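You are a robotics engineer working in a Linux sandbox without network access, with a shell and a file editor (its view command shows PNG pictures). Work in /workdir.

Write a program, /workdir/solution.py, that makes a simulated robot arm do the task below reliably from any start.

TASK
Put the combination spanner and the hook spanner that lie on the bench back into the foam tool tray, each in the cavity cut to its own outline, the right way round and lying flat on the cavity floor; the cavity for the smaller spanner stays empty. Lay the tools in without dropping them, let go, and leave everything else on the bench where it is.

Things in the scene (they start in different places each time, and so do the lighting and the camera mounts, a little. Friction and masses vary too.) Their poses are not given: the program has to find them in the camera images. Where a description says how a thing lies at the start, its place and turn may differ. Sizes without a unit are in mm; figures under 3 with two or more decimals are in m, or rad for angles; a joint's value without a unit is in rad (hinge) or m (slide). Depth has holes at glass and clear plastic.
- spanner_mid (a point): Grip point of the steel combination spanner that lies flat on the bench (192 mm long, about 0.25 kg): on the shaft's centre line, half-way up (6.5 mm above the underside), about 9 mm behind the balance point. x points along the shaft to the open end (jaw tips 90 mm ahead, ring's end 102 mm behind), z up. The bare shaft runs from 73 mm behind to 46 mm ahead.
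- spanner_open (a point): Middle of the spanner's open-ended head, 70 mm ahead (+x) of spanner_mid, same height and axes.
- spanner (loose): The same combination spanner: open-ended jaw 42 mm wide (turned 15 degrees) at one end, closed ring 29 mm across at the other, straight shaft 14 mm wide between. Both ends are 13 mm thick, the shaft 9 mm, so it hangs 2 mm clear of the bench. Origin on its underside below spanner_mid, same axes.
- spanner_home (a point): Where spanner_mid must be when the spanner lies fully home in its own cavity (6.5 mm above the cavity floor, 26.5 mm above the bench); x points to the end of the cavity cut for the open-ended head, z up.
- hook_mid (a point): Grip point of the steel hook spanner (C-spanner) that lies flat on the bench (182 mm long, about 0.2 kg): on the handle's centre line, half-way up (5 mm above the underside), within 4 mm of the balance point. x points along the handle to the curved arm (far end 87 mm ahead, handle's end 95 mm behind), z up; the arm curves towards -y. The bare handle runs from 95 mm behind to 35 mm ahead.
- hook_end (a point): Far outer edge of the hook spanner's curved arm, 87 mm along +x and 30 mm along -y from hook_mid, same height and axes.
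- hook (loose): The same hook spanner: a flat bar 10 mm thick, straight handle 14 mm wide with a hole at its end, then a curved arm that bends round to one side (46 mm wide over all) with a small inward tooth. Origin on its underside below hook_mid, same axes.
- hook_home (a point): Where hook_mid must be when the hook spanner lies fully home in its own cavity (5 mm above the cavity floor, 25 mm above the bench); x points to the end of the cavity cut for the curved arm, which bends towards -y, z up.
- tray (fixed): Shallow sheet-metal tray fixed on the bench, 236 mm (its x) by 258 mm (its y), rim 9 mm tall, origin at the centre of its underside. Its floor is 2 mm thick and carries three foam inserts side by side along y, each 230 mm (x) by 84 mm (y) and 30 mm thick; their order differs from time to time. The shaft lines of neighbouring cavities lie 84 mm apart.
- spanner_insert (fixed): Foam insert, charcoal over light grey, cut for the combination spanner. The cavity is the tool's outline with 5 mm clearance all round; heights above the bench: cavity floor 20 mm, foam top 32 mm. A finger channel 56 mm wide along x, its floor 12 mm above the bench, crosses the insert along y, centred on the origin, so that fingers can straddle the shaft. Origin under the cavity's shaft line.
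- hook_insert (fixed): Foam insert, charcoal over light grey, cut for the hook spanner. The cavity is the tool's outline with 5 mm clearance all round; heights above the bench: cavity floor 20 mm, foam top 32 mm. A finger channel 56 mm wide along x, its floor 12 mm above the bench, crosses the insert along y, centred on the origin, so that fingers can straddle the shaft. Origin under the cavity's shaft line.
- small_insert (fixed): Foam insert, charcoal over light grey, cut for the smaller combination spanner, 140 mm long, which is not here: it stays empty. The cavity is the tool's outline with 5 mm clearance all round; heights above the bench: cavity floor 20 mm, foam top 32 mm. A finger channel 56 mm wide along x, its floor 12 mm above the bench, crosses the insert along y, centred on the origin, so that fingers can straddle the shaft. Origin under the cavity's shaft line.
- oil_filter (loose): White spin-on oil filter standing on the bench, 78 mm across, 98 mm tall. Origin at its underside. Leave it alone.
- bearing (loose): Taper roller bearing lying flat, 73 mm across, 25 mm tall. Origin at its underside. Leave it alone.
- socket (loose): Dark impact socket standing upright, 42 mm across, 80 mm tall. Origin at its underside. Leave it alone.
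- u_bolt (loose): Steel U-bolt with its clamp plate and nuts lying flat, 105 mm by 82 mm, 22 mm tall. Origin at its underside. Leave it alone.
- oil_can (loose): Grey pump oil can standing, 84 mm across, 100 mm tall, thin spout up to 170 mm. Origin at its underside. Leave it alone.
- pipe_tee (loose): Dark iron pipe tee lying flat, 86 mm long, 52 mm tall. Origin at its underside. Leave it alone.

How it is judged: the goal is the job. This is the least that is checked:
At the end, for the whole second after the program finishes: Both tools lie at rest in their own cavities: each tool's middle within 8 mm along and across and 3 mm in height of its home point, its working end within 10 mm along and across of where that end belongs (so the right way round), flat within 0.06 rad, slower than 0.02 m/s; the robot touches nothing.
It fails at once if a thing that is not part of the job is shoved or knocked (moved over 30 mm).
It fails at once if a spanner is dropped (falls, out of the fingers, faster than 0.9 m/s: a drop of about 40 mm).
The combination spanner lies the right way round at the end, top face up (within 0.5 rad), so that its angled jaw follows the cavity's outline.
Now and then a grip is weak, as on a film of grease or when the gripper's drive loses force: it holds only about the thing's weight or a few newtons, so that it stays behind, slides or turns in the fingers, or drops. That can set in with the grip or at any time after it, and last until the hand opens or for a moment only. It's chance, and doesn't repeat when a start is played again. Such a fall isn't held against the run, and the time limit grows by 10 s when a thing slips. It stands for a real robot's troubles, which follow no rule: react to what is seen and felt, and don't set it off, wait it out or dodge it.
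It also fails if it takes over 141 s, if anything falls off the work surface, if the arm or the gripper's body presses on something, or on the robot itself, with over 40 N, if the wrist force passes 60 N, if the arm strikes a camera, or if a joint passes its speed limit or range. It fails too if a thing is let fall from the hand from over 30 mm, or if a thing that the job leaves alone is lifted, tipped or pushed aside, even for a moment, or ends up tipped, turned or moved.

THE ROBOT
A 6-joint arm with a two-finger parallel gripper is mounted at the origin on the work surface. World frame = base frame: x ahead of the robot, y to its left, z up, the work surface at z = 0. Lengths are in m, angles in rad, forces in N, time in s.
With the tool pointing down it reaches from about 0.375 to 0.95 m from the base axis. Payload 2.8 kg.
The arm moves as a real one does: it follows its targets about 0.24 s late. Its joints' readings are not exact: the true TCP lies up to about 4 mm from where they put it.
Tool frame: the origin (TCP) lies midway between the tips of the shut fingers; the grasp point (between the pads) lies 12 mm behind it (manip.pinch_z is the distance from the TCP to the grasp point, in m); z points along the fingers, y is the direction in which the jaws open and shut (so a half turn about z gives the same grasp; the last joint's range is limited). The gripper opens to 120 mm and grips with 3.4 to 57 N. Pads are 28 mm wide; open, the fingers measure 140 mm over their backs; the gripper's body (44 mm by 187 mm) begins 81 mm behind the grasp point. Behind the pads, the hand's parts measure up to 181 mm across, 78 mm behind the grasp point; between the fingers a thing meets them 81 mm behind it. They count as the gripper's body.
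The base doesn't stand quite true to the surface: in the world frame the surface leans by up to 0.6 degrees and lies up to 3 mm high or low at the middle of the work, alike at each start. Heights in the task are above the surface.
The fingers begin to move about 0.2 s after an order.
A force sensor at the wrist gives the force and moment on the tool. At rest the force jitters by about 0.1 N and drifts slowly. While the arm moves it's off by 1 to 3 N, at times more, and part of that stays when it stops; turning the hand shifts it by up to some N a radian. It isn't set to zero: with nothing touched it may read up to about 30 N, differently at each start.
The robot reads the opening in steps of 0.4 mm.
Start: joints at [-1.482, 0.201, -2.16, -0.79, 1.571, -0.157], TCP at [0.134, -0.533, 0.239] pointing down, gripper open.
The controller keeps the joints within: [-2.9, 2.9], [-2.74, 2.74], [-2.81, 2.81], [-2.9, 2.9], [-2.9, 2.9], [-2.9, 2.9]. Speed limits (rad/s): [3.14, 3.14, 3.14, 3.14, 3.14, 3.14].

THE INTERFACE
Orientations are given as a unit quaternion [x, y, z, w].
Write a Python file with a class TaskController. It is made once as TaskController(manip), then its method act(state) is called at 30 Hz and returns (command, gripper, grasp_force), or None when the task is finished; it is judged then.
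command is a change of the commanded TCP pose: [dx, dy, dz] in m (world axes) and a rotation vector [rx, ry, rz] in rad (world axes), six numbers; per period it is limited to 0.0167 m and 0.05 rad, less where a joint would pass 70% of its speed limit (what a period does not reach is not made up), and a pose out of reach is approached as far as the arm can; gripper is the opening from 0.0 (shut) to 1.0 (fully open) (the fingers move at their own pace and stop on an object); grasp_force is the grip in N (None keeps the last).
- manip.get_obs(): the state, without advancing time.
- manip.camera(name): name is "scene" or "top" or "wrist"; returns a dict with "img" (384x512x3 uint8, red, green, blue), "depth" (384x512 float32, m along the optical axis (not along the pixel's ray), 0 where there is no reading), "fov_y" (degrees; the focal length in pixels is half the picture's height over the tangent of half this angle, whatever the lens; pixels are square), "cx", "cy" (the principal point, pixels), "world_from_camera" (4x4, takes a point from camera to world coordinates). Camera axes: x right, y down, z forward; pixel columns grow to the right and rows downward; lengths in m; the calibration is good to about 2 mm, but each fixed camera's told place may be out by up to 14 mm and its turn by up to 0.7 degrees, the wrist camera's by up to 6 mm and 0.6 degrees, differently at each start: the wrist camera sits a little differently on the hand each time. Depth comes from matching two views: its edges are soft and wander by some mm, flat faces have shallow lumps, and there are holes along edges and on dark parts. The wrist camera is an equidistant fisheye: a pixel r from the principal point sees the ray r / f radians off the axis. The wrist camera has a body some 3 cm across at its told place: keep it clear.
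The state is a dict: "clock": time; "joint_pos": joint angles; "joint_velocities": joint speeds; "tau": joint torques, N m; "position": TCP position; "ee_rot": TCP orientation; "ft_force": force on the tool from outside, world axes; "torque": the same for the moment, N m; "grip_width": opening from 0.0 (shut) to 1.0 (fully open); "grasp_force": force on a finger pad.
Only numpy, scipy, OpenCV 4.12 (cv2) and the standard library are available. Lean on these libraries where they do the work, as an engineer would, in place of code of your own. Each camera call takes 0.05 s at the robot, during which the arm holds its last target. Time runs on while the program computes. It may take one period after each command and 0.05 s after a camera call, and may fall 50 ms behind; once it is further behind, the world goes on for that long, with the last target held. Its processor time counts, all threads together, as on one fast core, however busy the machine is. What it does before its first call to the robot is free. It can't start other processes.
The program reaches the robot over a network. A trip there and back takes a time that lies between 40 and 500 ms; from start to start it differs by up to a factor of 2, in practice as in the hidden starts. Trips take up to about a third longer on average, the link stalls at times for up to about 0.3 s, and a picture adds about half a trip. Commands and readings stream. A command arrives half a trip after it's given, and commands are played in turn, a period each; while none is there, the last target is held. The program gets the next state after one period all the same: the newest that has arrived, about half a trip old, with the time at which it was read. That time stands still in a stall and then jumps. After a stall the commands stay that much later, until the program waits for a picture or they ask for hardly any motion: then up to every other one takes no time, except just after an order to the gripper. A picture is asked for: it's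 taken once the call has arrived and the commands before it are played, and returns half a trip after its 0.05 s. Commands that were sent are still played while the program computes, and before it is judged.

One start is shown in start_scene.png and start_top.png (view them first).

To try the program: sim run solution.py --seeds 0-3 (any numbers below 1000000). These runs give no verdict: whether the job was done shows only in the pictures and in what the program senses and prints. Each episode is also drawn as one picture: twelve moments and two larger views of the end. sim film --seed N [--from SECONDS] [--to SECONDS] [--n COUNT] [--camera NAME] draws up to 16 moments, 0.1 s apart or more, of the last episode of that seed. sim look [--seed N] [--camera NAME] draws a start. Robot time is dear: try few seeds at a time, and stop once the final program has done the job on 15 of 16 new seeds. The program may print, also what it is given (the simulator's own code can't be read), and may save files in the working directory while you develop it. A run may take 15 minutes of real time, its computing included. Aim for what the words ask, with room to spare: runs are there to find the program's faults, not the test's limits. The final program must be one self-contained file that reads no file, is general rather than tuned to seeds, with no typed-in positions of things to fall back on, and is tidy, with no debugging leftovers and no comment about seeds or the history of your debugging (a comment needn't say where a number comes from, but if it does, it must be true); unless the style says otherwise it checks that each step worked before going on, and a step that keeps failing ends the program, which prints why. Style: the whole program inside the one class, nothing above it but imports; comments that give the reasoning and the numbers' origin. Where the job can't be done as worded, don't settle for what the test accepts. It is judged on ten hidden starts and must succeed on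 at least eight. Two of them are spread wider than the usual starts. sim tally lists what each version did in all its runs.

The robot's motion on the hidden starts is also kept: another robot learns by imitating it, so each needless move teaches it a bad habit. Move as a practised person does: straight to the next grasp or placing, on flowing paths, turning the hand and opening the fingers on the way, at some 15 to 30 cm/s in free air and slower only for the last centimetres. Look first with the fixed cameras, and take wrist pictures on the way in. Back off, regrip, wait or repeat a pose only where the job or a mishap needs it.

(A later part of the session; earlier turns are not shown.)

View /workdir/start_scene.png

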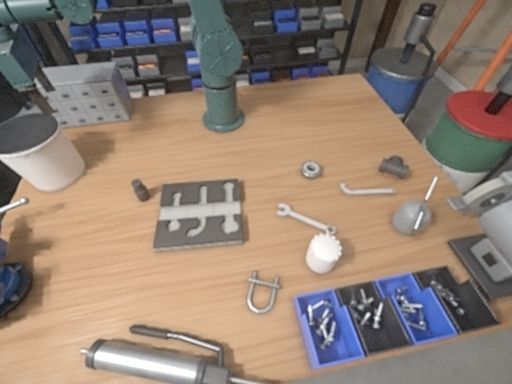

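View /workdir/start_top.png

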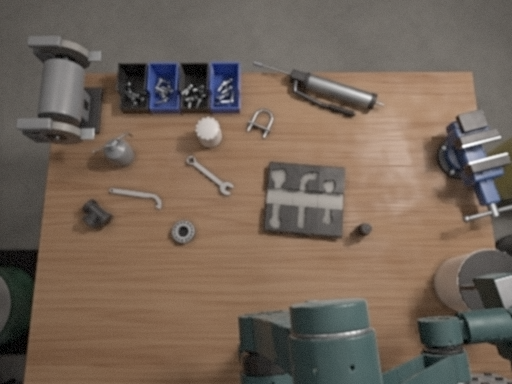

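```bash
cd /workdir; cat > solution.py <<'E'
import itertools
from types import SimpleNamespace

import cv2
import numpy as np
from scipy import ndimage, optimize
from scipy.spatial.transform import Rotation


class TaskController:
    """Lays the combination spanner and the hook spanner into their foam cavities.

    The top camera gives the rough layout. The wrist camera, calibrated against the fingers,
    gives the rest: one picture above each tool, and one above each cavity that shows the held
    tool and the tray together, so that errors of the camera and the arm cancel. The arm is stiff
    (about 12 N/mm in a touch on the bench) and answers up to 0.8 s late, so heights come from
    the pictures and force only confirms them.

    Units are m, rad, N and s. A pose is [x, y, z, yaw, pitch, roll]. The hand's frame has its
    origin at the TCP, x towards the wrist camera and z up; a tool's origin is on its underside
    below its mid point. The steps are generators that yield one command per period.
    """

    class Mishap(Exception):
        """A step went wrong in a way that a new try can mend."""

    class Stuck(Exception):
        """The job cannot go on."""

    # Outlines in mm, traced from wrist pictures; their overall sizes match the task's.
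    SPANNER_HEAD = [(46.5, 0), (48, 7), (52, 13), (58.5, 18.5), (65.5, 21), (72.5, 22), (79, 21),
                    (82, 19), (83.5, 13.5), (65, 8.5), (62, 2.5), (65, -6.5), (70.5, -10),
                    (88.5, -5), (90, -10.5), (85, -15.5), (78, -20), (68.5, -21.5),
                    (59.5, -19.5), (51.5, -14), (47.5, -7)]
    HOOK_OUTLINE = [(-95, 0), (-93, 5), (-88, 7), (52, 7), (61, 5.5), (69, 1), (77, -6),
                    (83, -14.5), (86, -24), (87, -32), (85.5, -39.5), (69.5, -35), (70, -30.5),
                    (75.5, -29), (74.5, -20.5), (70, -12.5), (62.5, -7), (52.5, -4),
                    (44.5, -4.5), (38, -7), (-88, -7), (-93, -5)]
    # A shape is a map of the signed distance to its outline (negative inside), 0.5 mm a cell.
    MAP_HALF, MAP_CELL = 0.16, 0.0005

    # The tray, from the task; wrist pictures show each shaft line 8 mm off its insert's middle
    # and each home point in the middle of the finger channel.
    FOAM_TOP, CAVITY_FLOOR, CHANNEL_FLOOR = 0.032, 0.020, 0.012
    SHAFT_LINES = (-0.076, 0.008, 0.092)

    PERIOD = 1 / 30
    STROKE = 0.120
    SHOULDER_OFFSET = 0.086  # sideways offset of the arm's plane, from the start's joints and TCP
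    DEPTH_GAIN = 1.0075      # the wrist camera's depth read 0.75 % short against the arm's travel
    OPENING = 0.040          # 13 mm to spare each side of the shaft, yet slim beside a neighbour
    GRIP = 20.0              # ample for 2.5 N, yet a jammed tool should slide before 60 N
    TIP_GAP = 0.002          # fingertips above a tool's underside, twice the calibration's error
    LOOK_HEIGHT = 0.095      # the whole tool is in view, the gripper's body above the oil can
    CARRY_HEIGHT = 0.066     # a held tool is some 30 mm above the foam
    FAST, BRISK, SLOW = 0.27, 0.15, 0.04
    TURN_RATE = 1.3          # the interface allows 1.5 rad/s
    GOOD_FIT = 0.8           # least agreement (1 is perfect) of an outline with a wrist picture
    TRIES = 4

    def __init__(self, manip):
        cv2.setNumThreads(1)  # the processor time of all threads counts
        self.manip = manip
        self.build_shapes()
        self.steps = self.run()
        self.state = None
        self.target = None        # commanded pose of the hand; its yaw is not wrapped
        self.opening = self.STROKE
        self.holding = None       # the tool in the fingers
        self.rest_force = None    # reading of the force sensor with nothing touched
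        self.told_mount = None    # the wrist camera on the hand, as told
        self.mount = None         # the same, as calibrated
        self.bench_z = 0.0        # height of the bench where the wrist camera last saw it
        self.obstacles = None     # rows of x, y, height, height with a possible spout
        self.tray = None          # x, y, yaw
        self.layout = None        # the tray's shape and the order of its inserts

    def act(self, state):
        self.state = state
        try:
            return next(self.steps), self.opening / self.STROKE, self.GRIP
        except StopIteration:
            print("Done: both tools lie in their cavities.")
        except self.Stuck as reason:
            print(f"Stopped: {reason}.")
        return None

    # ------------------------------------------------------------------ the job

    def run(self):
        self.target = self.hand_pose(self.state)
        self.rest_force = self.state["ft_force"]
        self.survey()
        pending = sorted(self.tools, key=lambda t: np.linalg.norm(t.pose[:2] - self.target[:2]))
        for _ in range(2):
            for tool in pending:
                yield from self.stow(tool)
            # Withdraw, and make sure that both tools are still home with the hand clear.
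            yield from self.play([(self.raised(self.target, 0.07), self.BRISK)])
            view = yield from self.look()
            self.find_tray(view)
            pending = [t for t in self.tools
                       if not (self.find_tool(view, t) and self.is_home(view, t))]
            if not pending:
                return
        raise self.Stuck(f"the {pending[0].name} does not stay in its cavity")

    def stow(self, tool):
        for _ in range(self.TRIES):
            try:
                view = yield from self.approach(tool)
                if not self.is_home(view, tool):  # one that slipped may have landed right
                    yield from self.pick(view, tool)
                    yield from self.place(tool)
                return
            except self.Mishap as mishap:
                print(f"{self.state['clock']:.1f} s, {tool.name}: {mishap}.")
            if self.holding:
                yield from self.put_back(tool)
        raise self.Stuck(f"the {tool.name} failed {self.TRIES} times")

    def approach(self, tool):
        """Goes above the tool, opening and turning the hand on the way; returns the view there."""
        for _ in range(self.TRIES):
            grasp = self.plan_grasp(tool, self.obstacle_points(), wrist_limit=2.75)
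            self.opening = grasp.opening
            yield from self.travel([*grasp.pose[:2], self.bench_z + self.LOOK_HEIGHT,
                                    grasp.pose[3], 0, 0])
            view = yield from self.look()
            expected = tool.pose[:2].copy()
            if np.linalg.norm(expected - self.tray[:2]) < 0.2 and not tool.untouched:
                self.find_tray(view)
            if self.find_tool(view, tool):
                if tool.untouched:
                    self.shift_survey(tool, tool.pose[:2] - expected)
                if np.linalg.norm(tool.pose[:2] - self.target[:2]) < 0.06:
                    return view
            else:
                self.sight_tool(tool, map(self.fixed_view, ("scene", "top")))
            tool.untouched = False
        raise self.Stuck(f"the wrist camera does not find the {tool.name}")

    def pick(self, view, tool):
        tool.untouched = False
        # The wrist camera sees what lies beside the tool, the top camera the tall things.
        others = (view.height > 0.007) & (self.distance(tool.shape, view.points, tool.pose) > 0.006)
        points = np.vstack([self.obstacle_points(above=0.045),
                            self.thin(view.points[others], 0.003, 4)[:, [0, 1, 2, 2]]])
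        tool.grasp = grasp = self.plan_grasp(tool, points, wrist_limit=2.85)
        if grasp.room < 0:
            raise self.Stuck(f"there is no room for the hand at the {tool.name}")
        self.opening = grasp.opening
        yield from self.travel(grasp.pose, land=True)
        # Shut at 9 cm/s, so that a tool that has to turn into line is not flicked.
        while self.opening > 0.012:
            self.opening -= 0.003
            yield np.zeros(6)
        self.opening = 0.0
        yield from self.wait(lambda: self.width() < 0.010 or (
            self.width() < 0.016 and self.state["grasp_force"] > 0.5 * self.GRIP), 1.8)
        width, force = self.width(), self.state["grasp_force"]
        if not 0.012 < width < 0.016 or force < 0.5 * self.GRIP:  # the shafts are 14 mm wide
            yield from self.release()
            raise self.Mishap(f"poor grip, {1000 * width:.0f} mm at {force:.0f} N")
        self.holding = tool
        tool.in_hand = grasp.in_hand

    def place(self, tool):
        goal = self.hand_for(self.home(tool), tool.in_hand)
        for _ in range(self.TRIES):
            yield from self.travel([*goal[:2], self.bench_z + self.CARRY_HEIGHT, *goal[3:]])
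            view = yield from self.look()
            self.find_tray(view)
            self.find_held_tool(view, tool)
            goal = self.hand_for(self.home(tool, view), tool.in_hand)
            # The pads (28 mm) must pass into the channel (56 mm) with 2 mm to spare.
            along, tilt = abs(tool.in_hand[0]), abs(tool.in_hand[4])
            if along + 0.010 * tilt > 0.012 or tilt > 0.35:
                raise self.Mishap("it has shifted too far in the fingers")
            change = goal - self.target
            if np.linalg.norm(change[:2]) < 0.025 and np.abs(change[3:]).max() < 0.1:
                break
        else:
            raise self.Mishap("it keeps moving in the fingers")
        # Line up 8 mm above the foam. Should the tool slip out now, the fingers would shut and
        # come down on top of it. They can shut no longer once their tips are below its top, so
        # pass that level slowly enough (4 mm in 0.8 s) for the news to arrive in time.
        level = tool.shaft_top + tool.in_hand[2]
        yield from self.play([(self.raised(goal, 0.020), self.BRISK / 2),
                              (self.raised(goal, max(level + 0.002, 0.005)), self.SLOW),
                              (self.raised(goal, max(level - 0.002, 0.001)), 0.005),
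                              (self.raised(goal, 0.0005), self.SLOW / 2)])
        # Creep until the floor takes the weight; at 1.5 mm/s the delay costs about 12 N. A weak
        # grip slides instead of bearing, so stop 3 mm past the floor and let the picture decide.
        while self.target[2] > goal[2] - 0.003 and self.felt()[2] < 3.0:
            yield from self.step(self.raised(self.target, -0.0015 * self.PERIOD))
        tool.pose = self.home(tool, view)
        view = yield from self.release()
        if not (self.find_tool(view, tool) and self.is_home(view, tool)):
            raise self.Mishap("it does not lie home after letting go")

    def put_back(self, tool):
        """Lays a badly held tool down where it was picked up, for a fresh grip."""
        try:
            yield from self.travel(self.raised(tool.grasp.pose, 0.001), land=True)
            tool.pose = self.pose_of(self.matrix(self.target) @ self.matrix(tool.grasp.in_hand))
            yield from self.release()
        except self.Mishap as mishap:
            print(f"{self.state['clock']:.1f} s, {tool.name}: {mishap}.")
            if self.holding:
                raise self.Stuck(f"the {tool.name} cannot be put down") from mishap

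    def release(self):
        """Opens the fingers and returns a view; they need 0.2 s to start and 0.15 s to open."""
        self.holding = None
        self.opening = self.OPENING
        for _ in range(11):
            yield np.zeros(6)
        view = self.wrist_view()
        if not (yield from self.wait(lambda: self.width() > 0.8 * self.OPENING, 2.0)):
            raise self.Stuck("the fingers do not open")
        return view

    # ------------------------------------------------------------------ planning

    def plan_grasp(self, tool, points, wrist_limit):
        """The cheapest grasp that clears the points and that the last joint can also place.

        The hand may face either way along the shaft. Where neither will do, because of a tall
        neighbour or the joint's range, it comes down askew and the pads turn the tool into line.
        """
        points = points[np.linalg.norm(points[:, :2] - tool.pose[:2], axis=1) < 0.15]
        home, frame = self.home(tool), self.matrix(tool.pose)
        options = []
        for flip, skew, along in itertools.product((0, np.pi), np.arange(-9, 10) / 10,
                                                   (tool.balance, 0.009, -0.009)):
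            in_hand = np.array([-along * np.cos(flip), 0, -self.TIP_GAP, flip, 0, 0])
            pose = self.pose_of(frame @ self.matrix([along, 0, self.TIP_GAP, flip + skew, 0, 0]))
            pose = self.unwrapped(pose)
            end = self.hand_for(home, in_hand)
            if max(abs(self.last_joint(pose)), abs(self.last_joint(end))) < wrist_limit:
                # Placing the wrong way round costs turning back afterwards.
                turning = abs(pose[3] - self.target[3]) + abs(end[3] - pose[3]) + flip / 2
                cost = (0.15 * turning + (skew != 0) + 2 * abs(skew)
                        + 30 * abs(along - tool.balance))
                opening = self.OPENING + 0.028 * np.tan(abs(skew))
                options.append(SimpleNamespace(pose=pose, in_hand=in_hand, skew=skew,
                                               opening=opening, cost=cost))
        best = None
        for grasp in sorted(options, key=lambda option: option.cost):
            if best and grasp.cost > best.cost:
                break
            grasp.room = self.room(tool, grasp, points)
            grasp.cost += 4 * max(0, 1 - grasp.room) + 10 * (grasp.room < 0)
            if best is None or grasp.cost < best.cost:
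                best = grasp
        if best is None:
            raise self.Stuck(f"the last joint cannot turn the {tool.name} to its cavity")
        return best

    def hand_parts(self, opening):
        """Boxes from the task's sizes: middle in x and y, half sizes, underside above the TCP."""
        return [(0, 0.005 + opening / 2, 0.014, 0.005, 0),   # fingers
                (0, -0.005 - opening / 2, 0.014, 0.005, 0),
                (0, 0, 0.022, 0.094, 0.089),                 # body
                (0.05, 0.01, 0.045, 0.02, 0.145)]            # camera and its bracket

    def room(self, tool, grasp, points):
        """Least gap at a grasp, as a share of the gap wanted: under 0 is a collision."""
        shares = [1.0]
        to_hand = np.linalg.inv(self.matrix(grasp.pose))
        for x, y, half_x, half_y, under in self.hand_parts(grasp.opening):
            # Fingers are checked against precise wrist points, the rest against rough ones.
            columns, aside, below = ([0, 1, 3], 0.010, 0.010) if under else ([0, 1, 2], 0.004, 0.001)
            p = self.transform(to_hand, points[:, columns])
            gap = np.maximum(np.abs(p[:, 0] - x) - half_x, np.abs(p[:, 1] - y) - half_y)
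            shares.append(np.maximum(gap / aside, (under - p[:, 2]) / below).min(initial=1))
        if grasp.skew:
            beside = points[points[:, 2] > tool.pose[2] + 0.005]
            for turn in np.linspace(0, grasp.skew, 5)[1:]:
                turned = tool.pose + [0, 0, 0, turn, 0, 0]
                shares.append(self.distance(tool.shape, beside, turned).min(initial=1) / 0.010)
        return min(shares)

    def obstacle_points(self, above=0.0):
        return self.obstacles[self.obstacles[:, 2] > above] + [0, 0, self.bench_z, self.bench_z]

    def hand_for(self, tool_pose, in_hand):
        """The pose of the hand that brings a held tool to the given pose."""
        return self.unwrapped(self.pose_of(
            self.matrix(tool_pose) @ np.linalg.inv(self.matrix(in_hand))))

    def last_joint(self, pose):
        """With the hand pointing down, the last joint's angle is the first one's less the yaw."""
        radius = np.hypot(pose[0], pose[1])
        return np.arctan2(pose[1], pose[0]) - np.arcsin(self.SHOULDER_OFFSET / radius) - pose[3]

    def unwrapped(self, pose):
        """The pose with the yaw that puts the last joint nearest the middle of its range."""
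        turns = np.round(self.last_joint(pose) / (2 * np.pi))
        return pose + [0, 0, 0, 2 * np.pi * turns, 0, 0]

    # ------------------------------------------------------------------ motion

    def travel(self, goal, land=False):
        """Goes to the goal in one movement, as low as the things on the way allow."""
        start, goal = self.target.copy(), np.array(goal, float)
        change = goal - start
        count = 3 + int(max(np.linalg.norm(change[:2]) / 0.02, abs(change[3]) / 0.12))
        share = np.linspace(0, 1, count)
        path = start + share[:, None] * change
        # Bow the line outwards where it would pass too near the base (reach begins at 0.375 m).
        radius, bow = np.hypot(path[:, 0], path[:, 1]), np.sin(np.pi * share)
        short = min(0.43, radius[0], radius[-1]) / radius[1:-1] - 1
        path[:, :2] *= 1 + max(0, (short / bow[1:-1]).max()) * bow[:, None]

        floor = np.array([self.safe_height(pose) for pose in path])
        # Leave and reach the bench or the tray upright, and line up before coming down.
        low = start[2] < self.bench_z + 0.05
        floor[0] = max(floor[0], start[2] + 0.04 * low)
        floor[-1] = max(floor[-1], goal[2] + 0.04 * land)
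        # The lowest arch over these heights is the upper envelope of all their chords.
        path[:, 2] = floor
        for i, j in itertools.combinations(range(count), 2):
            chord = np.linspace(floor[i], floor[j], j - i + 1)
            path[i:j + 1, 2] = np.maximum(path[i:j + 1, 2], chord)

        legs = [(path[0], self.BRISK)]
        legs += [(pose, self.BRISK if land and count < 6 else self.FAST) for pose in path[1:]]
        if land:
            legs += [(self.raised(goal, 0.012), self.BRISK), (goal, self.SLOW)]
        else:
            legs += [(goal, self.BRISK)]
        yield from self.play(legs)

    def safe_height(self, pose):
        """Lowest TCP height at which the hand and its load pass 20 mm from every obstacle."""
        parts = self.hand_parts(max(self.opening, self.width()))
        if self.holding:
            sag = 0.1 * abs(self.holding.in_hand[4] * np.cos(self.holding.in_hand[3]) + pose[4])
            parts.append((0, 0, 0.105, 0.03, -0.003 - sag))
        p = self.local(self.obstacles, pose)
        height = 0.0
        for x, y, half_x, half_y, under in parts:
            near = (np.abs(p[:, 0] - x) < half_x + 0.02) & (np.abs(p[:, 1] - y) < half_y + 0.02)
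            tops = self.obstacles[near, 3 if under > 0 else 2]
            height = max(height, tops.max(initial=0) - under)
        return self.bench_z + height + 0.02

    def play(self, legs):
        """Follows (pose, speed) legs; two running means of 0.23 s ease and round the motion."""
        poses, times = [self.target], [0.0]
        for pose, speed in legs:
            change = pose - poses[-1]
            times.append(times[-1] + max(np.linalg.norm(change[:3]) / speed,
                                         np.linalg.norm(change[3:]) / self.TURN_RATE, 1e-6))
            poses.append(pose)
        ticks = np.arange(-5, times[-1] / self.PERIOD + 7) * self.PERIOD
        track = np.stack([np.interp(ticks, times, axis) for axis in np.transpose(poses)], axis=1)
        for _ in range(2):
            track = ndimage.uniform_filter1d(track, 7, axis=0, mode="nearest")
        for pose in [*track, poses[-1]]:
            yield from self.step(pose)

    def step(self, pose):
        """One period's command, given only while the load is there and nothing is in the way."""
        self.check_load()
        force = self.felt()
        # Moving and turning shift the reading by several N; the wrist's limit is 60 N. Backing
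        # away from the force is always allowed.
        if np.linalg.norm(force) > 30 and force @ (pose[:3] - self.target[:3]) < 0:
            raise self.Mishap(f"the hand met {np.linalg.norm(force):.0f} N")
        turn = Rotation.from_euler("ZYX", pose[3:]) * Rotation.from_euler("ZYX", self.target[3:]).inv()
        command = np.r_[pose[:3] - self.target[:3], turn.as_rotvec()]
        self.target = np.array(pose)
        yield command

    def check_load(self):
        if self.holding and self.width() < 0.006:  # thinner than any part of a tool
            tool, self.holding = self.holding, None
            hand = self.matrix(self.hand_pose(self.state))
            x, y, _, yaw, _, _ = self.pose_of(hand @ self.matrix(tool.in_hand))
            tool.pose = np.array([x, y, self.bench_z, yaw, 0, 0])  # where to look for it
            raise self.Mishap("it slipped out of the fingers")

    def wait(self, condition, seconds):
        for _ in range(round(seconds / self.PERIOD)):
            if condition():
                return True
            yield np.zeros(6)
        return condition()

    def look(self):
        """Takes a wrist picture in free air and, with the arm at rest, renews the references."""
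        view = self.wrist_view()
        yield from self.wait(lambda: np.abs(self.state["joint_velocities"]).max() < 0.01, 1.0)
        self.check_load()
        # Commands are increments, so tying the target to the reading removes any offset.
        pose = self.hand_pose(self.state)
        pose[3] += 2 * np.pi * np.round((self.target[3] - pose[3]) / (2 * np.pi))
        self.target = pose
        self.rest_force = self.state["ft_force"]
        self.bench_z = view.bench @ [*pose[:2], 1]
        return view

    def hand_pose(self, state):
        upright = Rotation.from_quat(state["ee_rot"]) * Rotation.from_rotvec([np.pi, 0, 0])
        return np.r_[state["position"], upright.as_euler("ZYX")]

    def width(self):
        return self.state["grip_width"] * self.STROKE

    def felt(self):
        return self.state["ft_force"] - self.rest_force

    # ------------------------------------------------------------------ the fixed cameras

    def survey(self):
        """Finds the tray, the tools and the obstacles before the arm moves."""
        top = self.fixed_view("top")
        self.calibrate_wrist(self.manip.camera("wrist"))
        self.sight_tray(top)
        for tool in self.tools:
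            self.sight_tool(tool, itertools.chain([top], map(self.fixed_view, ["scene"])))

        # The arm is all above its TCP; widen its mask over the soft depth edges.
        arm = ndimage.binary_dilation(top.valid & (top.height > self.target[2] - 0.015), iterations=4)
        things = top.valid & ~arm & (ndimage.median_filter(top.height, 3) > 0.016)
        cells = self.thin(np.c_[top.points[things, :2], top.height[things]], 0.006, 1)
        # The oil can's spout (170 mm) hardly shows in depth. It rises above the can's shoulder,
        # so for the gripper's body the upper part of anything as tall as the can counts as 170 mm.
        spout = cells[:, 2].copy()
        for peak in self.thin(cells[cells[:, 2] > 0.09], 0.02, 1):
            near = np.linalg.norm(cells[:, :2] - peak[:2], axis=1) < 0.03
            spout[near & (cells[:, 2] > 0.055) & (cells[:, 2] < 0.17)] = 0.17
        self.obstacles = np.c_[cells, spout]

    def shift_survey(self, seen, shift):
        """The top camera's error at one tool is nearly its error everywhere."""
        self.obstacles[:, :2] += shift
        self.tray[:2] += shift
        for tool in self.tools:
            if tool is not seen and tool.untouched:
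                tool.pose[:2] += shift

    def fixed_view(self, name):
        picture = self.manip.camera(name)
        camera = picture["world_from_camera"]
        rays = self.rays(picture, fisheye=False)
        points = self.transform(camera, rays * picture["depth"][..., None])
        valid = picture["depth"] > 0
        # The told pose may lift or sink the bench by some 30 mm.
        bench = self.fit_bench(points[valid], picture["img"][valid], 0.05)
        return SimpleNamespace(img=picture["img"], points=points, valid=valid, bench=bench,
                               height=self.above(bench, points), eye=camera[:3, 3])

    def sight_tray(self, view):
        """Finds the foam by its height (glare can hide its colour), then the inserts' order."""
        seen = view.valid & (view.height > -0.02)
        height = view.height[seen]
        xy = self.on_plane(view.points[seen], view.eye, view.bench, self.FOAM_TOP)
        label = np.where(height < 0.045, np.clip((height - 0.025) / 0.006, -1, 1), -1)
        _, pose = self.search(self.blank_tray, xy, label, (0.62, 0), (0.33, 0.65),
                              np.radians(np.arange(-90, 90, 5)), 0.008, 0.18)[0]
        near = np.linalg.norm(xy - pose[:2], axis=1) < 0.2
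        xy, label = xy[near], label[near]
        _, pose = self.refine(self.blank_tray, xy, label, pose, (0.005, 0.003))
        self.layout, pose = max(
            itertools.product(self.layouts, (pose, pose + [0, 0, np.pi])),
            key=lambda way: label @ np.tanh(-self.distance(way[0].shape, xy, way[1]) / 0.003))
        fit, self.tray = self.refine(self.layout.shape, xy, label, pose, (0.003,))
        if fit < 0.4:
            raise self.Stuck("the top camera does not find the tray")

    def sight_tool(self, tool, views):
        """Finds a tool on the bench by colour, in the first view that shows it."""
        for view in views:
            # Steel is greyer than the wood around it and no darker; it lies under 20 mm.
            img = view.img.astype(np.float32) + 1
            wood = cv2.medianBlur(view.img, 21).astype(np.float32) + 1
            tint, wood_tint = ((c[..., 0] - c[..., 2]) / c.sum(axis=2) for c in (img, wood))
            label = np.clip(2 - 3.3 * tint / np.maximum(wood_tint, 0.03), -1, 1)
            label[(img[..., 2] < wood[..., 2]) | (np.abs(view.height - 0.003) > 0.017)] = -1
            xy = self.on_plane(view.points[view.valid], view.eye, view.bench, 0.008)
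            label = label[view.valid]
            label[self.distance(self.tray_outline, xy, self.tray) < 0] = -1
            peaks = self.search(tool.shape, xy, label, (0.62, 0), (0.33, 0.65),
                                np.radians(np.arange(0, 360, 6)), 0.004, 0.115)
            fit, pose = max((self.refine(tool.shape, xy, label, pose, (0.003,))
                             for _, pose in peaks[:5]), key=lambda result: result[0])
            if fit > 0.45:
                tool.pose = np.array([*pose[:2], self.bench_z, pose[2], 0, 0])
                return
        raise self.Stuck(f"the fixed cameras do not find the {tool.name}")

    # ------------------------------------------------------------------ the wrist camera

    def calibrate_wrist(self, picture):
        """Shifts the camera's told place until it sees the open fingers where they are."""
        self.wrist_rays = self.rays(picture, fisheye=True)
        hand = self.matrix(self.hand_pose(self.manip.get_obs()))
        self.told_mount = mount = np.linalg.inv(hand) @ picture["world_from_camera"]
        valid = picture["depth"] > 0
        p = self.transform(mount, self.wrist_rays[valid]
                           * self.DEPTH_GAIN * picture["depth"][valid, None])
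        errors = []
        for side in (-1, 1):
            out = side * p[:, 1] - self.width() / 2
            finger = p[(np.abs(p[:, 0]) < 0.022) & (np.abs(out - 0.005) < 0.012)
                       & (p[:, 2] > 0.01) & (p[:, 2] < 0.06)]
            if len(finger) < 200:
                raise self.Stuck("the wrist camera does not see the fingers")
            # The front face, 14 mm ahead of the TCP, gives x; the pad gives y.
            front = finger[finger[:, 0] > np.percentile(finger[:, 0], 85) - 0.0008]
            x, y = np.median(front[:, :2], axis=0)
            pad = finger[(finger[:, 0] < x - 0.006) & (finger[:, 2] < 0.02)]
            # Depth edges wander, so z comes from the colour picture: run down the front face
            # to where the dark finger ends. Touches on the bench lay 0.5 mm beyond that edge.
            z, across = np.meshgrid(np.arange(0.012, -0.012, -0.0001),
                                    y + np.linspace(-0.0015, 0.0015, 7), indexing="ij")
            strip = self.transform(np.linalg.inv(mount), np.dstack([np.full_like(z, x), across, z]))
            red = cv2.remap(picture["img"][..., 0].astype(np.float32),
                            self.fisheye_pixels(picture, strip), None, cv2.INTER_LINEAR)
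            edge = np.argmax(ndimage.gaussian_filter1d(red.mean(axis=1), 8, order=1))
            errors.append([x - 0.014, np.median(pad[:, 1]), z[edge, 0] - 0.0005])
        if not np.abs(np.subtract(*errors)[[0, 2]]).max() < 0.004:
            raise self.Stuck("the two fingers give different places for the wrist camera")
        self.mount = self.matrix([*-np.mean(errors, axis=0), 0, 0, 0]) @ mount

    def wrist_view(self):
        """A wrist picture as world points, without the hand's own parts."""
        picture = self.manip.camera("wrist")
        self.state = self.manip.get_obs()
        hand = picture["world_from_camera"] @ np.linalg.inv(self.told_mount)
        depth = self.DEPTH_GAIN * picture["depth"]
        p = self.transform(self.mount, self.wrist_rays * depth[..., None])
        x, y, z = np.moveaxis(p, 2, 0)
        fingers = (np.abs(x) < 0.017) & (np.abs(y) < self.width() / 2 + 0.014) & (z > -0.008)
        own = (depth > 0) & (fingers | ((z > 0.06) & (x < 0.035)))
        valid = (depth > 0) & (depth < 0.5) & (cv2.dilate(own.astype(np.uint8), np.ones((9, 9))) == 0)
        points = self.transform(hand, p[valid])
        bench = self.fit_bench(points, picture["img"][valid], 0.025)
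        return SimpleNamespace(points=points, in_hand=p[valid], hand=hand, bench=bench,
                               height=self.above(bench, points), eye=(hand @ self.mount)[:3, 3])

    def find_tray(self, view):
        """Refits the tray; whatever stands above the foam only hides it."""
        seen = ((view.height < self.FOAM_TOP + 0.004)
                & (self.distance(self.tray_outline, view.points, self.tray) < 0.05))
        xy = self.on_plane(view.points[seen], view.eye, view.bench, self.FOAM_TOP)
        label = np.clip((view.height[seen] - 0.027) / 0.002, -1, 1)
        _, pose = self.search(self.layout.shape, xy, label, self.tray[:2], (0.036, 0.036),
                              self.tray[2] + np.radians([-3, 0, 3]), 0.004, 0.18)[0]
        fit, pose = self.refine(self.layout.shape, xy, label, pose, (0.003, 0.001))
        if fit > 0.6:  # a tool in its cavity counts against the fit
            self.tray = pose
        elif self.holding:
            raise self.Mishap("the wrist camera does not find the tray")

    def home(self, tool, view=None):
        """The tool's pose in its cavity; with a view, its height and slope are measured there."""
        line = self.SHAFT_LINES[self.layout.order.index(tool.name)]
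        x, y, yaw = self.tray
        pose = np.array([x - line * np.sin(yaw), y + line * np.cos(yaw),
                         self.bench_z + self.CAVITY_FLOOR, yaw, 0, 0])
        if view:
            pose[2] = view.bench @ [*pose[:2], 1] + self.CAVITY_FLOOR
            pose[4] = -view.bench[:2] @ [np.cos(yaw), np.sin(yaw)]
        return pose

    def is_home(self, view, tool):
        """Inside the task's 8 mm, 3 mm in height and 0.06 rad; 0.06 rad of yaw is 5 mm at the end."""
        error = self.pose_of(np.linalg.inv(self.matrix(self.home(tool, view))) @ self.matrix(tool.pose))
        return bool(np.all(np.abs(error[:5]) < [0.006, 0.006, 0.0025, 0.06, 0.04]))

    def find_tool(self, view, tool):
        """Looks for a tool lying on the bench or the tray: where expected, then all around."""
        near = np.linalg.norm(view.points[:, :2] - tool.pose[:2], axis=1) < 0.26
        points, height = view.points[near], view.height[near]
        # What the bench and the empty tray would show, widened by 3 mm for their soft edges.
        ground = np.zeros(len(points))
        ground[self.distance(self.tray_outline, points, self.tray) < 0.006] = self.CHANNEL_FLOOR
        ground[self.distance(self.blank_tray, points, self.tray) < 0.003] = self.CAVITY_FLOOR
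        ground[self.distance(self.layout.shape, points, self.tray) < 0.003] = self.FOAM_TOP
        label = np.clip((height - ground - 0.0055) / 0.002, -1, 1)
        label[height > 0.07] = -1
        for reach, turns in ((0.036, np.arange(-8, 9, 4)), (0.14, np.arange(0, 360, 6))):
            peaks = self.search(tool.shape, points, label, tool.pose[:2], (reach, reach),
                                tool.pose[3] + np.radians(turns), 0.003, 0.115)
            fit, pose = max((self.refine(tool.shape, points, label, pose, (0.003, 0.001))
                             for _, pose in peaks[:1 + len(turns) // 20]),
                            key=lambda result: result[0])
            if fit > self.GOOD_FIT:
                break
            # A tool that fell may have turned over, and then matches its mirror image.
            mirrored = tool.shape[:, ::-1]
            if self.refine(mirrored, points, label, peaks[0][1], (0.003, 0.001))[0] > self.GOOD_FIT:
                break
        else:
            return False
        if self.refine(tool.shape[:, ::-1], points, label, pose, (0.003, 0.001))[0] > fit + 0.02:
            raise self.Stuck(f"the {tool.name} lies upside down, and I cannot turn it over")
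        tool.pose = self.full_pose(tool, points[label > 0], pose)
        return True

    def find_held_tool(self, view, tool):
        """Measures the tool's pose in the hand from the part that sticks out under the camera."""
        p = view.in_hand
        p = p[(p[:, 0] > 0.017) & (p[:, 0] < 0.15) & (np.abs(p[:, 1]) < 0.07)]
        shaft = p[(p[:, 0] < 0.04) & (np.abs(p[:, 1]) < 0.004) & (np.abs(p[:, 2] - 0.008) < 0.02)]
        if len(shaft) < 50:
            raise self.Mishap("it is not seen in the fingers")
        slope, level = self.robust_fit(shaft[:, :1], shaft[:, 2])
        plane = np.array([slope, 0, level])
        height = self.above(plane, p)
        p, height = p[height < 0.008], height[height < 0.008]
        xy = self.on_plane(p, self.mount[:3, 3], plane, 0) * [np.hypot(1, slope), 1]
        label = np.clip((height + 0.010) / 0.003, -1, 1)
        _, pose = self.search(tool.shape, xy, label, (0, 0), (0.03, 0.006),
                              [tool.grasp.in_hand[3]], 0.002, 0.115)[0]
        fit, pose = self.refine(tool.shape, xy, label, pose, (0.002, 0.001))
        if fit < self.GOOD_FIT:
            raise self.Mishap("it sits oddly in the fingers")
        tool.in_hand = self.full_pose(tool, p[label > 0], pose)

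    def full_pose(self, tool, points, pose):
        """Adds height and pitch, from the top face along the shaft's line, to x, y and yaw."""
        along, across = self.local(points, pose).T
        face = (self.distance(tool.shape, points, pose) < -0.003) & (np.abs(across) < 0.012)
        face &= along > -0.07  # the far end has a hole in it
        if face.sum() < 50:
            raise self.Mishap("too little of it is seen")
        head = (tool.head_top - tool.shaft_top) * (along[face] > 0.046)
        slope, top = self.robust_fit(along[face, None], points[face, 2] - head)
        return self.pose_of(self.matrix([*pose[:2], top, pose[2], -np.arctan(slope), 0])
                            @ self.matrix([0, 0, -tool.shaft_top, 0, 0, 0]))

    # ------------------------------------------------------------------ shapes and matching

    def build_shapes(self):
        count = 2 * round(self.MAP_HALF / self.MAP_CELL) + 1

        def fill(*polygons):
            mask = np.zeros((count, count), np.uint8)
            for polygon in polygons:
                cells = (np.array(polygon) / 1000 + self.MAP_HALF) / self.MAP_CELL
                cv2.fillPoly(mask, [np.round(cells[:, ::-1]).astype(np.int32)], 1)
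            return mask > 0

        def shape(mask):
            return self.MAP_CELL * (ndimage.distance_transform_edt(~mask)
                                    - ndimage.distance_transform_edt(mask))

        def box(x0, x1, half_y):
            return np.array([(x0, -half_y), (x1, -half_y), (x1, half_y), (x0, half_y)])

        def ring(radius):
            turn = np.linspace(0, 2 * np.pi, 32)
            return np.c_[radius * np.cos(turn) - 87.5, radius * np.sin(turn)]

        shaft = box(-80, 50, 7)
        spanner = fill(self.SPANNER_HEAD, shaft, ring(14.5)) & ~fill(ring(8))
        hook = fill(self.HOOK_OUTLINE)
        # The spanner balances 9 mm ahead of its mid point; at 7 mm the pads keep 7 mm from the
        # channel's wall.
        self.tools = [
            SimpleNamespace(name="spanner", shape=shape(spanner), shaft_top=0.011, head_top=0.013,
                            balance=0.007, untouched=True),
            SimpleNamespace(name="hook", shape=shape(hook), shaft_top=0.010, head_top=0.010,
                            balance=0.002, untouched=True)]

        # A cavity is its tool's outline, the jaw filled in, grown by 5 mm.
        solid = [cv2.convexHull(np.float32(self.SPANNER_HEAD))[:, 0], shaft, ring(14.5)]
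        cavities = {"spanner": shape(fill(*solid)) < 0.005, "hook": shape(hook) < 0.005,
                    "small": shape(fill(*(part * 140 / 192 for part in solid))) < 0.005}
        blank = fill(box(28, 115, 126), box(-115, -28, 126))
        self.tray_outline = shape(fill(box(-115, 115, 126)))
        self.blank_tray = shape(blank)
        self.layouts = []
        for order in itertools.permutations(cavities):
            foam = blank.copy()
            for name, line in zip(order, self.SHAFT_LINES):
                foam &= ~np.roll(cavities[name], round(line / self.MAP_CELL), axis=1)
            self.layouts.append(SimpleNamespace(order=order, shape=shape(foam)))

    def distance(self, shape, points, pose):
        cells = (self.local(points, pose).T + self.MAP_HALF) / self.MAP_CELL
        return ndimage.map_coordinates(shape, cells, order=1, mode="nearest")

    def search(self, shape, points, label, centre, reach, yaws, cell, radius):
        """Slides a shape over labelled points (1 on it, -1 off it); gives (score, x y yaw) for
        each yaw, best first. Places that nothing was seen of count neither way."""
        half = round(radius / cell)
        size = 2 * (np.round(np.divide(reach, cell)).astype(int) + half) + 1
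        corner = np.array(centre) - cell * (size // 2)
        index = np.round((points[:, :2] - corner) / cell).astype(int)
        inside = np.all((index >= 0) & (index < size), axis=1)
        flat = np.ravel_multi_index(index[inside].T, size)
        total, number = (np.bincount(flat, weight, size.prod()).reshape(size)
                         for weight in (label[inside], None))
        evidence = (total / np.maximum(number, 1)).astype(np.float32)
        grid = cell * np.mgrid[-half:half + 1, -half:half + 1].reshape(2, -1).T
        peaks = []
        for yaw in yaws:
            d = self.distance(shape, grid, (0, 0, yaw)).reshape(2 * half + 1, -1)
            on, around = d < 0, (d >= 0) & (d < 0.010)
            template = (on / on.sum() - around / around.sum()).astype(np.float32)
            _, score, _, (j, i) = cv2.minMaxLoc(cv2.matchTemplate(evidence, template, cv2.TM_CCORR))
            peaks.append((score, np.r_[corner + cell * (np.array([i, j]) + half), yaw]))
        return sorted(peaks, key=lambda peak: -peak[0])

    def refine(self, shape, points, label, pose, blurs):
        """Fits the shape's softened edge to the labels; gives (agreement up to 1, x y yaw)."""
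        near = np.all(np.abs(points[:, :2] - pose[:2]) < 0.19, axis=1)
        points, label = points[near, :2], label[near]
        near = np.abs(self.distance(shape, points, pose)) < 0.016
        points, label = points[near], label[near]
        if len(points) < 100:
            return -1.0, pose
        for blur in blurs:
            edge = np.flatnonzero(np.abs(self.distance(shape, points, pose)) < 0.003 + 2 * blur)
            edge = edge[::1 + len(edge) // 2500]
            pose = optimize.least_squares(
                lambda q: np.tanh(-self.distance(shape, points[edge], q) / blur) - label[edge],
                pose, x_scale=[0.001, 0.001, 0.01], ftol=1e-4, max_nfev=15).x
        d = self.distance(shape, points, pose)
        on, around = label[d < -0.0015], label[(d > 0.0015) & (d < 0.010)]
        return ((on.mean() - around.mean()) / 2 if len(on) and len(around) else -1.0), pose

    # ------------------------------------------------------------------ geometry

    @staticmethod
    def focal(picture):
        return picture["depth"].shape[0] / 2 / np.tan(np.radians(picture["fov_y"]) / 2)

    def rays(self, picture, fisheye):
        """Each pixel's ray, scaled to a depth of 1."""
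        v, u = np.indices(picture["depth"].shape)
        u, v = (u - picture["cx"]) / self.focal(picture), (v - picture["cy"]) / self.focal(picture)
        angle = np.hypot(u, v) + 1e-9
        stretch = np.tan(angle) / angle if fisheye else 1
        return np.dstack([u * stretch, v * stretch, np.ones_like(u)])

    def fisheye_pixels(self, picture, p):
        off = np.hypot(p[..., 0], p[..., 1])
        scale = self.focal(picture) * np.arctan2(off, p[..., 2]) / off
        return np.float32(p[..., :2] * scale[..., None] + [picture["cx"], picture["cy"]])

    def fit_bench(self, points, colours, band):
        """The plane z = a x + b y + c through the wood-coloured points near z = 0."""
        wood = points[(colours[:, 0] > 1.25 * colours[:, 2]) & (np.abs(points[:, 2]) < band)]
        if len(wood) < 500:
            raise self.Stuck("a camera does not see the bench")
        wood = wood[::1 + len(wood) // 4000]
        return self.robust_fit(wood[:, :2], wood[:, 2])

    @staticmethod
    def robust_fit(x, y):
        """Least squares with an intercept, repeatedly leaving out what lies beyond 2.5 sigma."""
        x, keep = np.c_[x, np.ones(len(y))], np.ones(len(y), bool)
        for _ in range(5):
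            fit = np.linalg.lstsq(x[keep], y[keep], rcond=None)[0]
            error = np.abs(y - x @ fit)
            keep = error <= 2.5 * 1.48 * np.median(error)
        return fit

    @staticmethod
    def above(plane, points):
        return points[..., 2] - plane[0] * points[..., 0] - plane[1] * points[..., 1] - plane[2]

    def on_plane(self, points, eye, plane, level):
        """Where the rays from the eye to the points cross a level above the plane (x, y)."""
        eye_height = self.above(plane, eye)
        share = (eye_height - level) / np.maximum(eye_height - self.above(plane, points), 1e-3)
        return eye[:2] + (points[:, :2] - eye[:2]) * share[:, None]

    @staticmethod
    def thin(points, cell, least):
        """The highest point of each cell of the ground plan that holds at least `least`."""
        points = points[np.argsort(-points[:, 2])]
        key = np.floor(points[:, 0] / cell) * 1e5 + np.floor(points[:, 1] / cell)
        _, first, number = np.unique(key, return_index=True, return_counts=True)
        return points[first[number >= least]]

    @staticmethod
    def local(points, pose):
        """Ground-plan coordinates in the frame of a pose, or of x, y and yaw."""
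        yaw = pose[3] if len(pose) == 6 else pose[2]
        x, y, cos, sin = points[:, 0] - pose[0], points[:, 1] - pose[1], np.cos(yaw), np.sin(yaw)
        return np.stack([cos * x + sin * y, cos * y - sin * x], axis=1)

    @staticmethod
    def transform(matrix, points):
        if not points.size:
            return points
        return cv2.transform(points.reshape(-1, 1, 3), matrix[:3]).reshape(points.shape)

    @staticmethod
    def matrix(pose):
        matrix = np.eye(4)
        matrix[:3, :3] = Rotation.from_euler("ZYX", pose[3:]).as_matrix()
        matrix[:3, 3] = pose[:3]
        return matrix

    @staticmethod
    def pose_of(matrix):
        return np.r_[matrix[:3, 3], Rotation.from_matrix(matrix[:3, :3]).as_euler("ZYX")]

    @staticmethod
    def raised(pose, height):
        return pose + np.array([0, 0, height, 0, 0, 0])
E
cat > off.py <<'E'
import pickle,time,numpy as np,cv2,copy
from solution import TaskController as TC
from types import SimpleNamespace as NS
np.set_printoptions(precision=1,suppress=True,linewidth=200)
class M:
    def camera(s,n): c=s.P[s.w if n=='wrist' else n]; s.st=c.get('st',getattr(s,'st',None)); return c
    def get_obs(s): return s.st
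class T(TC):
    def refine(s,*a):
        r=super().refine(*a); s.fits.append(round(float(r[0]),2)); return r
if __name__=='__main__':
  m=M();c=T(m)
  for f in ['cal1219','cal6330','cal8849','cal10750','ex0']:
    L,P=pickle.load(open(f'd/{f}.pkl','rb'))
    if f=='ex0':
        D=pickle.load(open('d/s22433431.pkl','rb'));P['top']=D['top'];P['scene']=D['scene']
    m.P=P;m.w='start';c.fits=[];c.state=P['start']['st'];c.target=c.hand_pose(c.state)
    t=time.process_time();c.survey();print(f,'t',round(time.process_time()-t,2),c.fits,c.layout.order,c.tray*1e3,[t.pose*1e3 for t in c.tools],len(c.obstacles))
    for tl in c.tools:
        t=time.process_time();g=c.plan_grasp(tl,c.obstacle_points(),2.75);print('  ',tl.name,g.pose*1e3,g.in_hand*1e3,g.skew,round(g.room,2),round(time.process_time()-t,2))
    m.w='touch';v=c.wrist_view();print('  touch gap',(v.hand[2,3]-v.bench@[*v.hand[:2,3],1])*1e3,(c.mount-c.told_mount)[:3,3]*1e3)
    st=P['touch']['st'];print('  q6',st['joint_pos'][5]*1e3,c.last_joint(c.hand_pose(st))*1e3)
    c.fits=[]
    sv=c.fixed_view('scene')
    for tl in c.tools:
        t2=copy.copy(tl);c.sight_tool(t2,[sv]);print('  scene',t2.pose*1e3,c.fits);c.fits=[]
  sp,hk=c.tools
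  for n,tl in [('hook8b',hk),('hook5',hk),('sp10m',sp),('sp10',sp),('sp7b',sp),('sp2',sp),('touch',sp)]:
    m.w=n;c.fits=[];t=time.process_time();v=c.wrist_view();t1=time.process_time();ok=c.find_tool(v,tl)
    print(n,ok,tl.pose*1e3,'above bench',c.above(v.bench,tl.pose[:3])*1e3,c.fits,round(t1-t,3),round(time.process_time()-t1,3))
  for n in['tray16m','tray16','tray9','heldtray','heldtray2']:
    m.w=n;c.fits=[];v=c.wrist_view();t1=time.process_time();c.find_tray(v);print(n,c.tray*1e3,c.fits,round(time.process_time()-t1,3),np.median(v.height[(c.distance(c.layout.shape,v.points,c.tray)<-.005)])*1e3)
  sp.grasp=NS(in_hand=np.zeros(6))
  for n in['held','heldtray','heldtray2']:
    m.w=n;c.fits=[];v=c.wrist_view();t1=time.process_time();c.find_held_tool(v,sp);print(n,sp.in_hand*1e3,c.fits,round(time.process_time()-t1,3))
  m.w='touch';v=c.wrist_view();print(c.pose_of(np.linalg.inv(v.hand)@c.matrix(sp.pose))*1e3)
E
python3 off.py
```

```text
cal1219 t 0.73 [0.7, 0.73, 0.83, 0.83, 0.63, 0.62, 0.59, 0.86, 0.86, 0.7, 0.7, 0.61] ('hook', 'small', 'spanner') [ 574.6 -174.6 -144.9] [array([ 500.5,  132.3,    0. , 3844.9,    0. ,    0. ]), array([ 549.6,  437.3,    0. , 3098.4,    0. ,    0. ])] 6388
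   spanner [  495.2   127.8     2.  -2438.3     0.      0. ] [-7.  0. -2.  0.  0.  0.] 0.0 1.0 0.02
   hook [540.6 437.7   2.  156.8   0.    0. ] [   9.     0.    -2.  3141.6    0.     0. ] 0.2 -0.82 0.03
  touch gap -0.3205512456601993 [2.1 1.3 5. ]
  q6 -51.34041273740772 -51.18918329760924
  scene [ 511.   144.2    0.  3854.4    0.     0. ] [0.81, 0.65, 0.81, 0.59, 0.65]
  scene [ 559.4  450.     0.  3100.2    0.     0. ] [0.83, 0.84, 0.68, 0.67, 0.6]
cal6330 t 0.7 [0.75, 0.74, 0.81, 0.81, 0.64, 0.6, 0.6, 0.84, 0.84, 0.7, 0.6, 0.69] ('hook', 'spanner', 'small') [ 587.  -271.2    0.9] [array([ 632. ,   99.4,    0. , 2137.2,    0. ,    0. ]), array([ 497.2,  223.3,    0. , 3941.1,    0. ,    0. ])] 6244
   spanner [  628.2   105.3     2.  -1004.4     0.      0. ] [   7.     0.    -2.  3141.6    0.     0. ] 0.0 1.0 0.02
   hook [  495.8   221.9     2.  -2342.1     0.      0. ] [-2.  0. -2.  0.  0.  0.] 0.0 1.0 0.02
  touch gap 0.16955569111627103 [ 3.6  0.2 -1.8]
  q6 -51.03857350581551 -50.99525349096767
  scene [ 652.8  102.1    0.  2125.8    0.     0. ] [0.88, 0.88, 0.57, 0.62, 0.61]
  scene [ 521.2  226.6    0.  3920.5    0.     0. ] [0.63, 0.66, 0.6, 0.64, 0.58]
cal8849 t 0.75 [0.73, 0.71, 0.85, 0.85, 0.61, 0.61, 0.64, 0.83, 0.83, 0.69, 0.62, 0.62] ('hook', 'spanner', 'small') [ 505.6 -266.9  -97. ] [array([ 488.6,  287.8,    0. , 5156.3,    0. ,    0. ]), array([ 634.5,  159.5,    0. , 1298.3,    0. ,    0. ])] 6430
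   spanner [  491.7   281.5     2.  -1126.9     0.      0. ] [-7.  0. -2.  0.  0.  0.] 0.0 1.0 0.02
   hook [  635.1   161.4     2.  -1843.3     0.      0. ] [   2.     0.    -2.  3141.6    0.     0. ] 0.0 1.0 0.02
  touch gap 0.038338244382030845 [-2.2 -0.4  6.2]
  q6 -51.22388434923236 -51.12102924096917
  scene [ 464.   279.5    0.  5157.3    0.     0. ] [0.79, 0.62, 0.79, 0.63, 0.55]
  scene [ 613.6  150.9    0.  1290.9    0.     0. ] [0.78, 0.76, 0.64, 0.63, 0.58]
cal10750 t 0.74 [0.71, 0.75, 0.87, 0.86, 0.64, 0.63, 0.61, 0.88, 0.88, 0.72, 0.61, 0.58] ('hook', 'spanner', 'small') [ 555.1 -234.5 -234.4] [array([ 520.4,  201.9,    0. , 6038.9,    0. ,    0. ]), array([ 546.9,  327.3,    0. , 5368.8,    0. ,    0. ])] 6313
   spanner [ 527.1  200.2    2.  -244.3    0.     0. ] [-7.  0. -2.  0.  0.  0.] 0.0 1.0 0.02
   hook [ 548.1  325.7    2.  -914.4    0.     0. ] [-2.  0. -2.  0.  0.  0.] 0.0 1.0 0.02
  touch gap -0.19856932139238667 [-0.8  3.8 -0. ]
  q6 -51.01828632469699 -50.9788853069264
  scene [ 522.8  182.1    0.  6031.9    0.     0. ] [0.82, 0.82, 0.65, 0.59, 0.57]
  scene [ 553.2  306.3    0.  5375.3    0.     0. ] [0.76, 0.75, 0.65, 0.59, 0.59]
ex0 t 0.78 [0.75, 0.74, 0.81, 0.81, 0.62, 0.55, 0.59, 0.78, 0.64, 0.78, 0.78, 0.57] ('small', 'spanner', 'hook') [ 611.8 -160.3 -257.5] [array([ 495.6,  147.2,    0. , 1523.1,    0. ,    0. ]), array([ 626.6,  297.1,    0. , 4396.8,    0. ,    0. ])] 6251
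   spanner [ 495.9  154.2    2.  1523.1    0.     0. ] [-7.  0. -2.  0.  0.  0.] 0.0 1.0 0.02
   hook [  626.    295.2     2.  -1886.3     0.      0. ] [-2.  0. -2.  0.  0.  0.] 0.0 1.0 0.02
  touch gap 0.18411055034858345 [ 3.1  2.2 -1.9]
  q6 -1436.4362352625312 -1431.3615757590871
  scene [ 477.1  146.4    0.  1527.6    0.     0. ] [0.79, 0.78, 0.6, 0.52, 0.56]
  scene [ 610.3  297.4    0.  4402.2    0.     0. ] [0.71, 0.71, 0.58, 0.7, 0.56]
hook8b True [  619.5   298.1     2.8 -1868.4     0.4     0. ] above bench 0.11682011852759411 [1.0, 0.78] 0.012 0.073
hook5 True [  618.8   298.6     2.9 -1869.3    -0.1     0. ] above bench 0.04057620415470493 [1.0, 0.75] 0.011 0.081
sp10m True [ 488.2  144.9    3.6 1543.1    5.4    0. ] above bench -0.0006555714284726954 [0.99, 0.94] 0.012 0.068
sp10 True [ 488.4  144.7    3.6 1541.3    6.1    0. ] above bench 0.09416622011765036 [0.99, 0.93] 0.012 0.074
sp7b True [ 488.3  145.2    3.3 1542.4    6.7   -0. ] above bench 0.03607542088697024 [0.98, 0.93] 0.012 0.078
sp2 True [ 488.7  145.3    3.3 1539.6    6.1    0. ] above bench 0.0363667080387365 [0.99, 0.93] 0.012 0.08
touch True [ 488.9  145.8    3.2 1545.2    5.5    0. ] above bench 0.004800802864017573 [1.0, 0.92] 0.012 0.08
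tray16m [ 608.8 -158.9 -228.5] [0.99] 0.046 32.13729619114904
tray16 [ 608.9 -158.9 -230. ] [0.99] 0.044 32.12947460428463
tray9 [ 608.8 -159.3 -229.4] [0.98] 0.047 32.132948737630116
heldtray [ 608.3 -159.9 -230.8] [0.97] 0.048 32.223528151797645
heldtray2 [ 608.5 -159.6 -229.7] [0.98] 0.051 32.151891294157345
held [ 4.8 -0.5 -0.5 17.6 18.3 -0. ] [1.0] 0.021
heldtray [ 5.   0.2 -0.5  7.6 17.4  0. ] [1.0] 0.023
heldtray2 [ 4.9 -0.4 -0.4 17.4 18.5  0. ] [1.0] 0.019
[ 4.9  6.9 -0.2  5.3 16.8  8. ]
```

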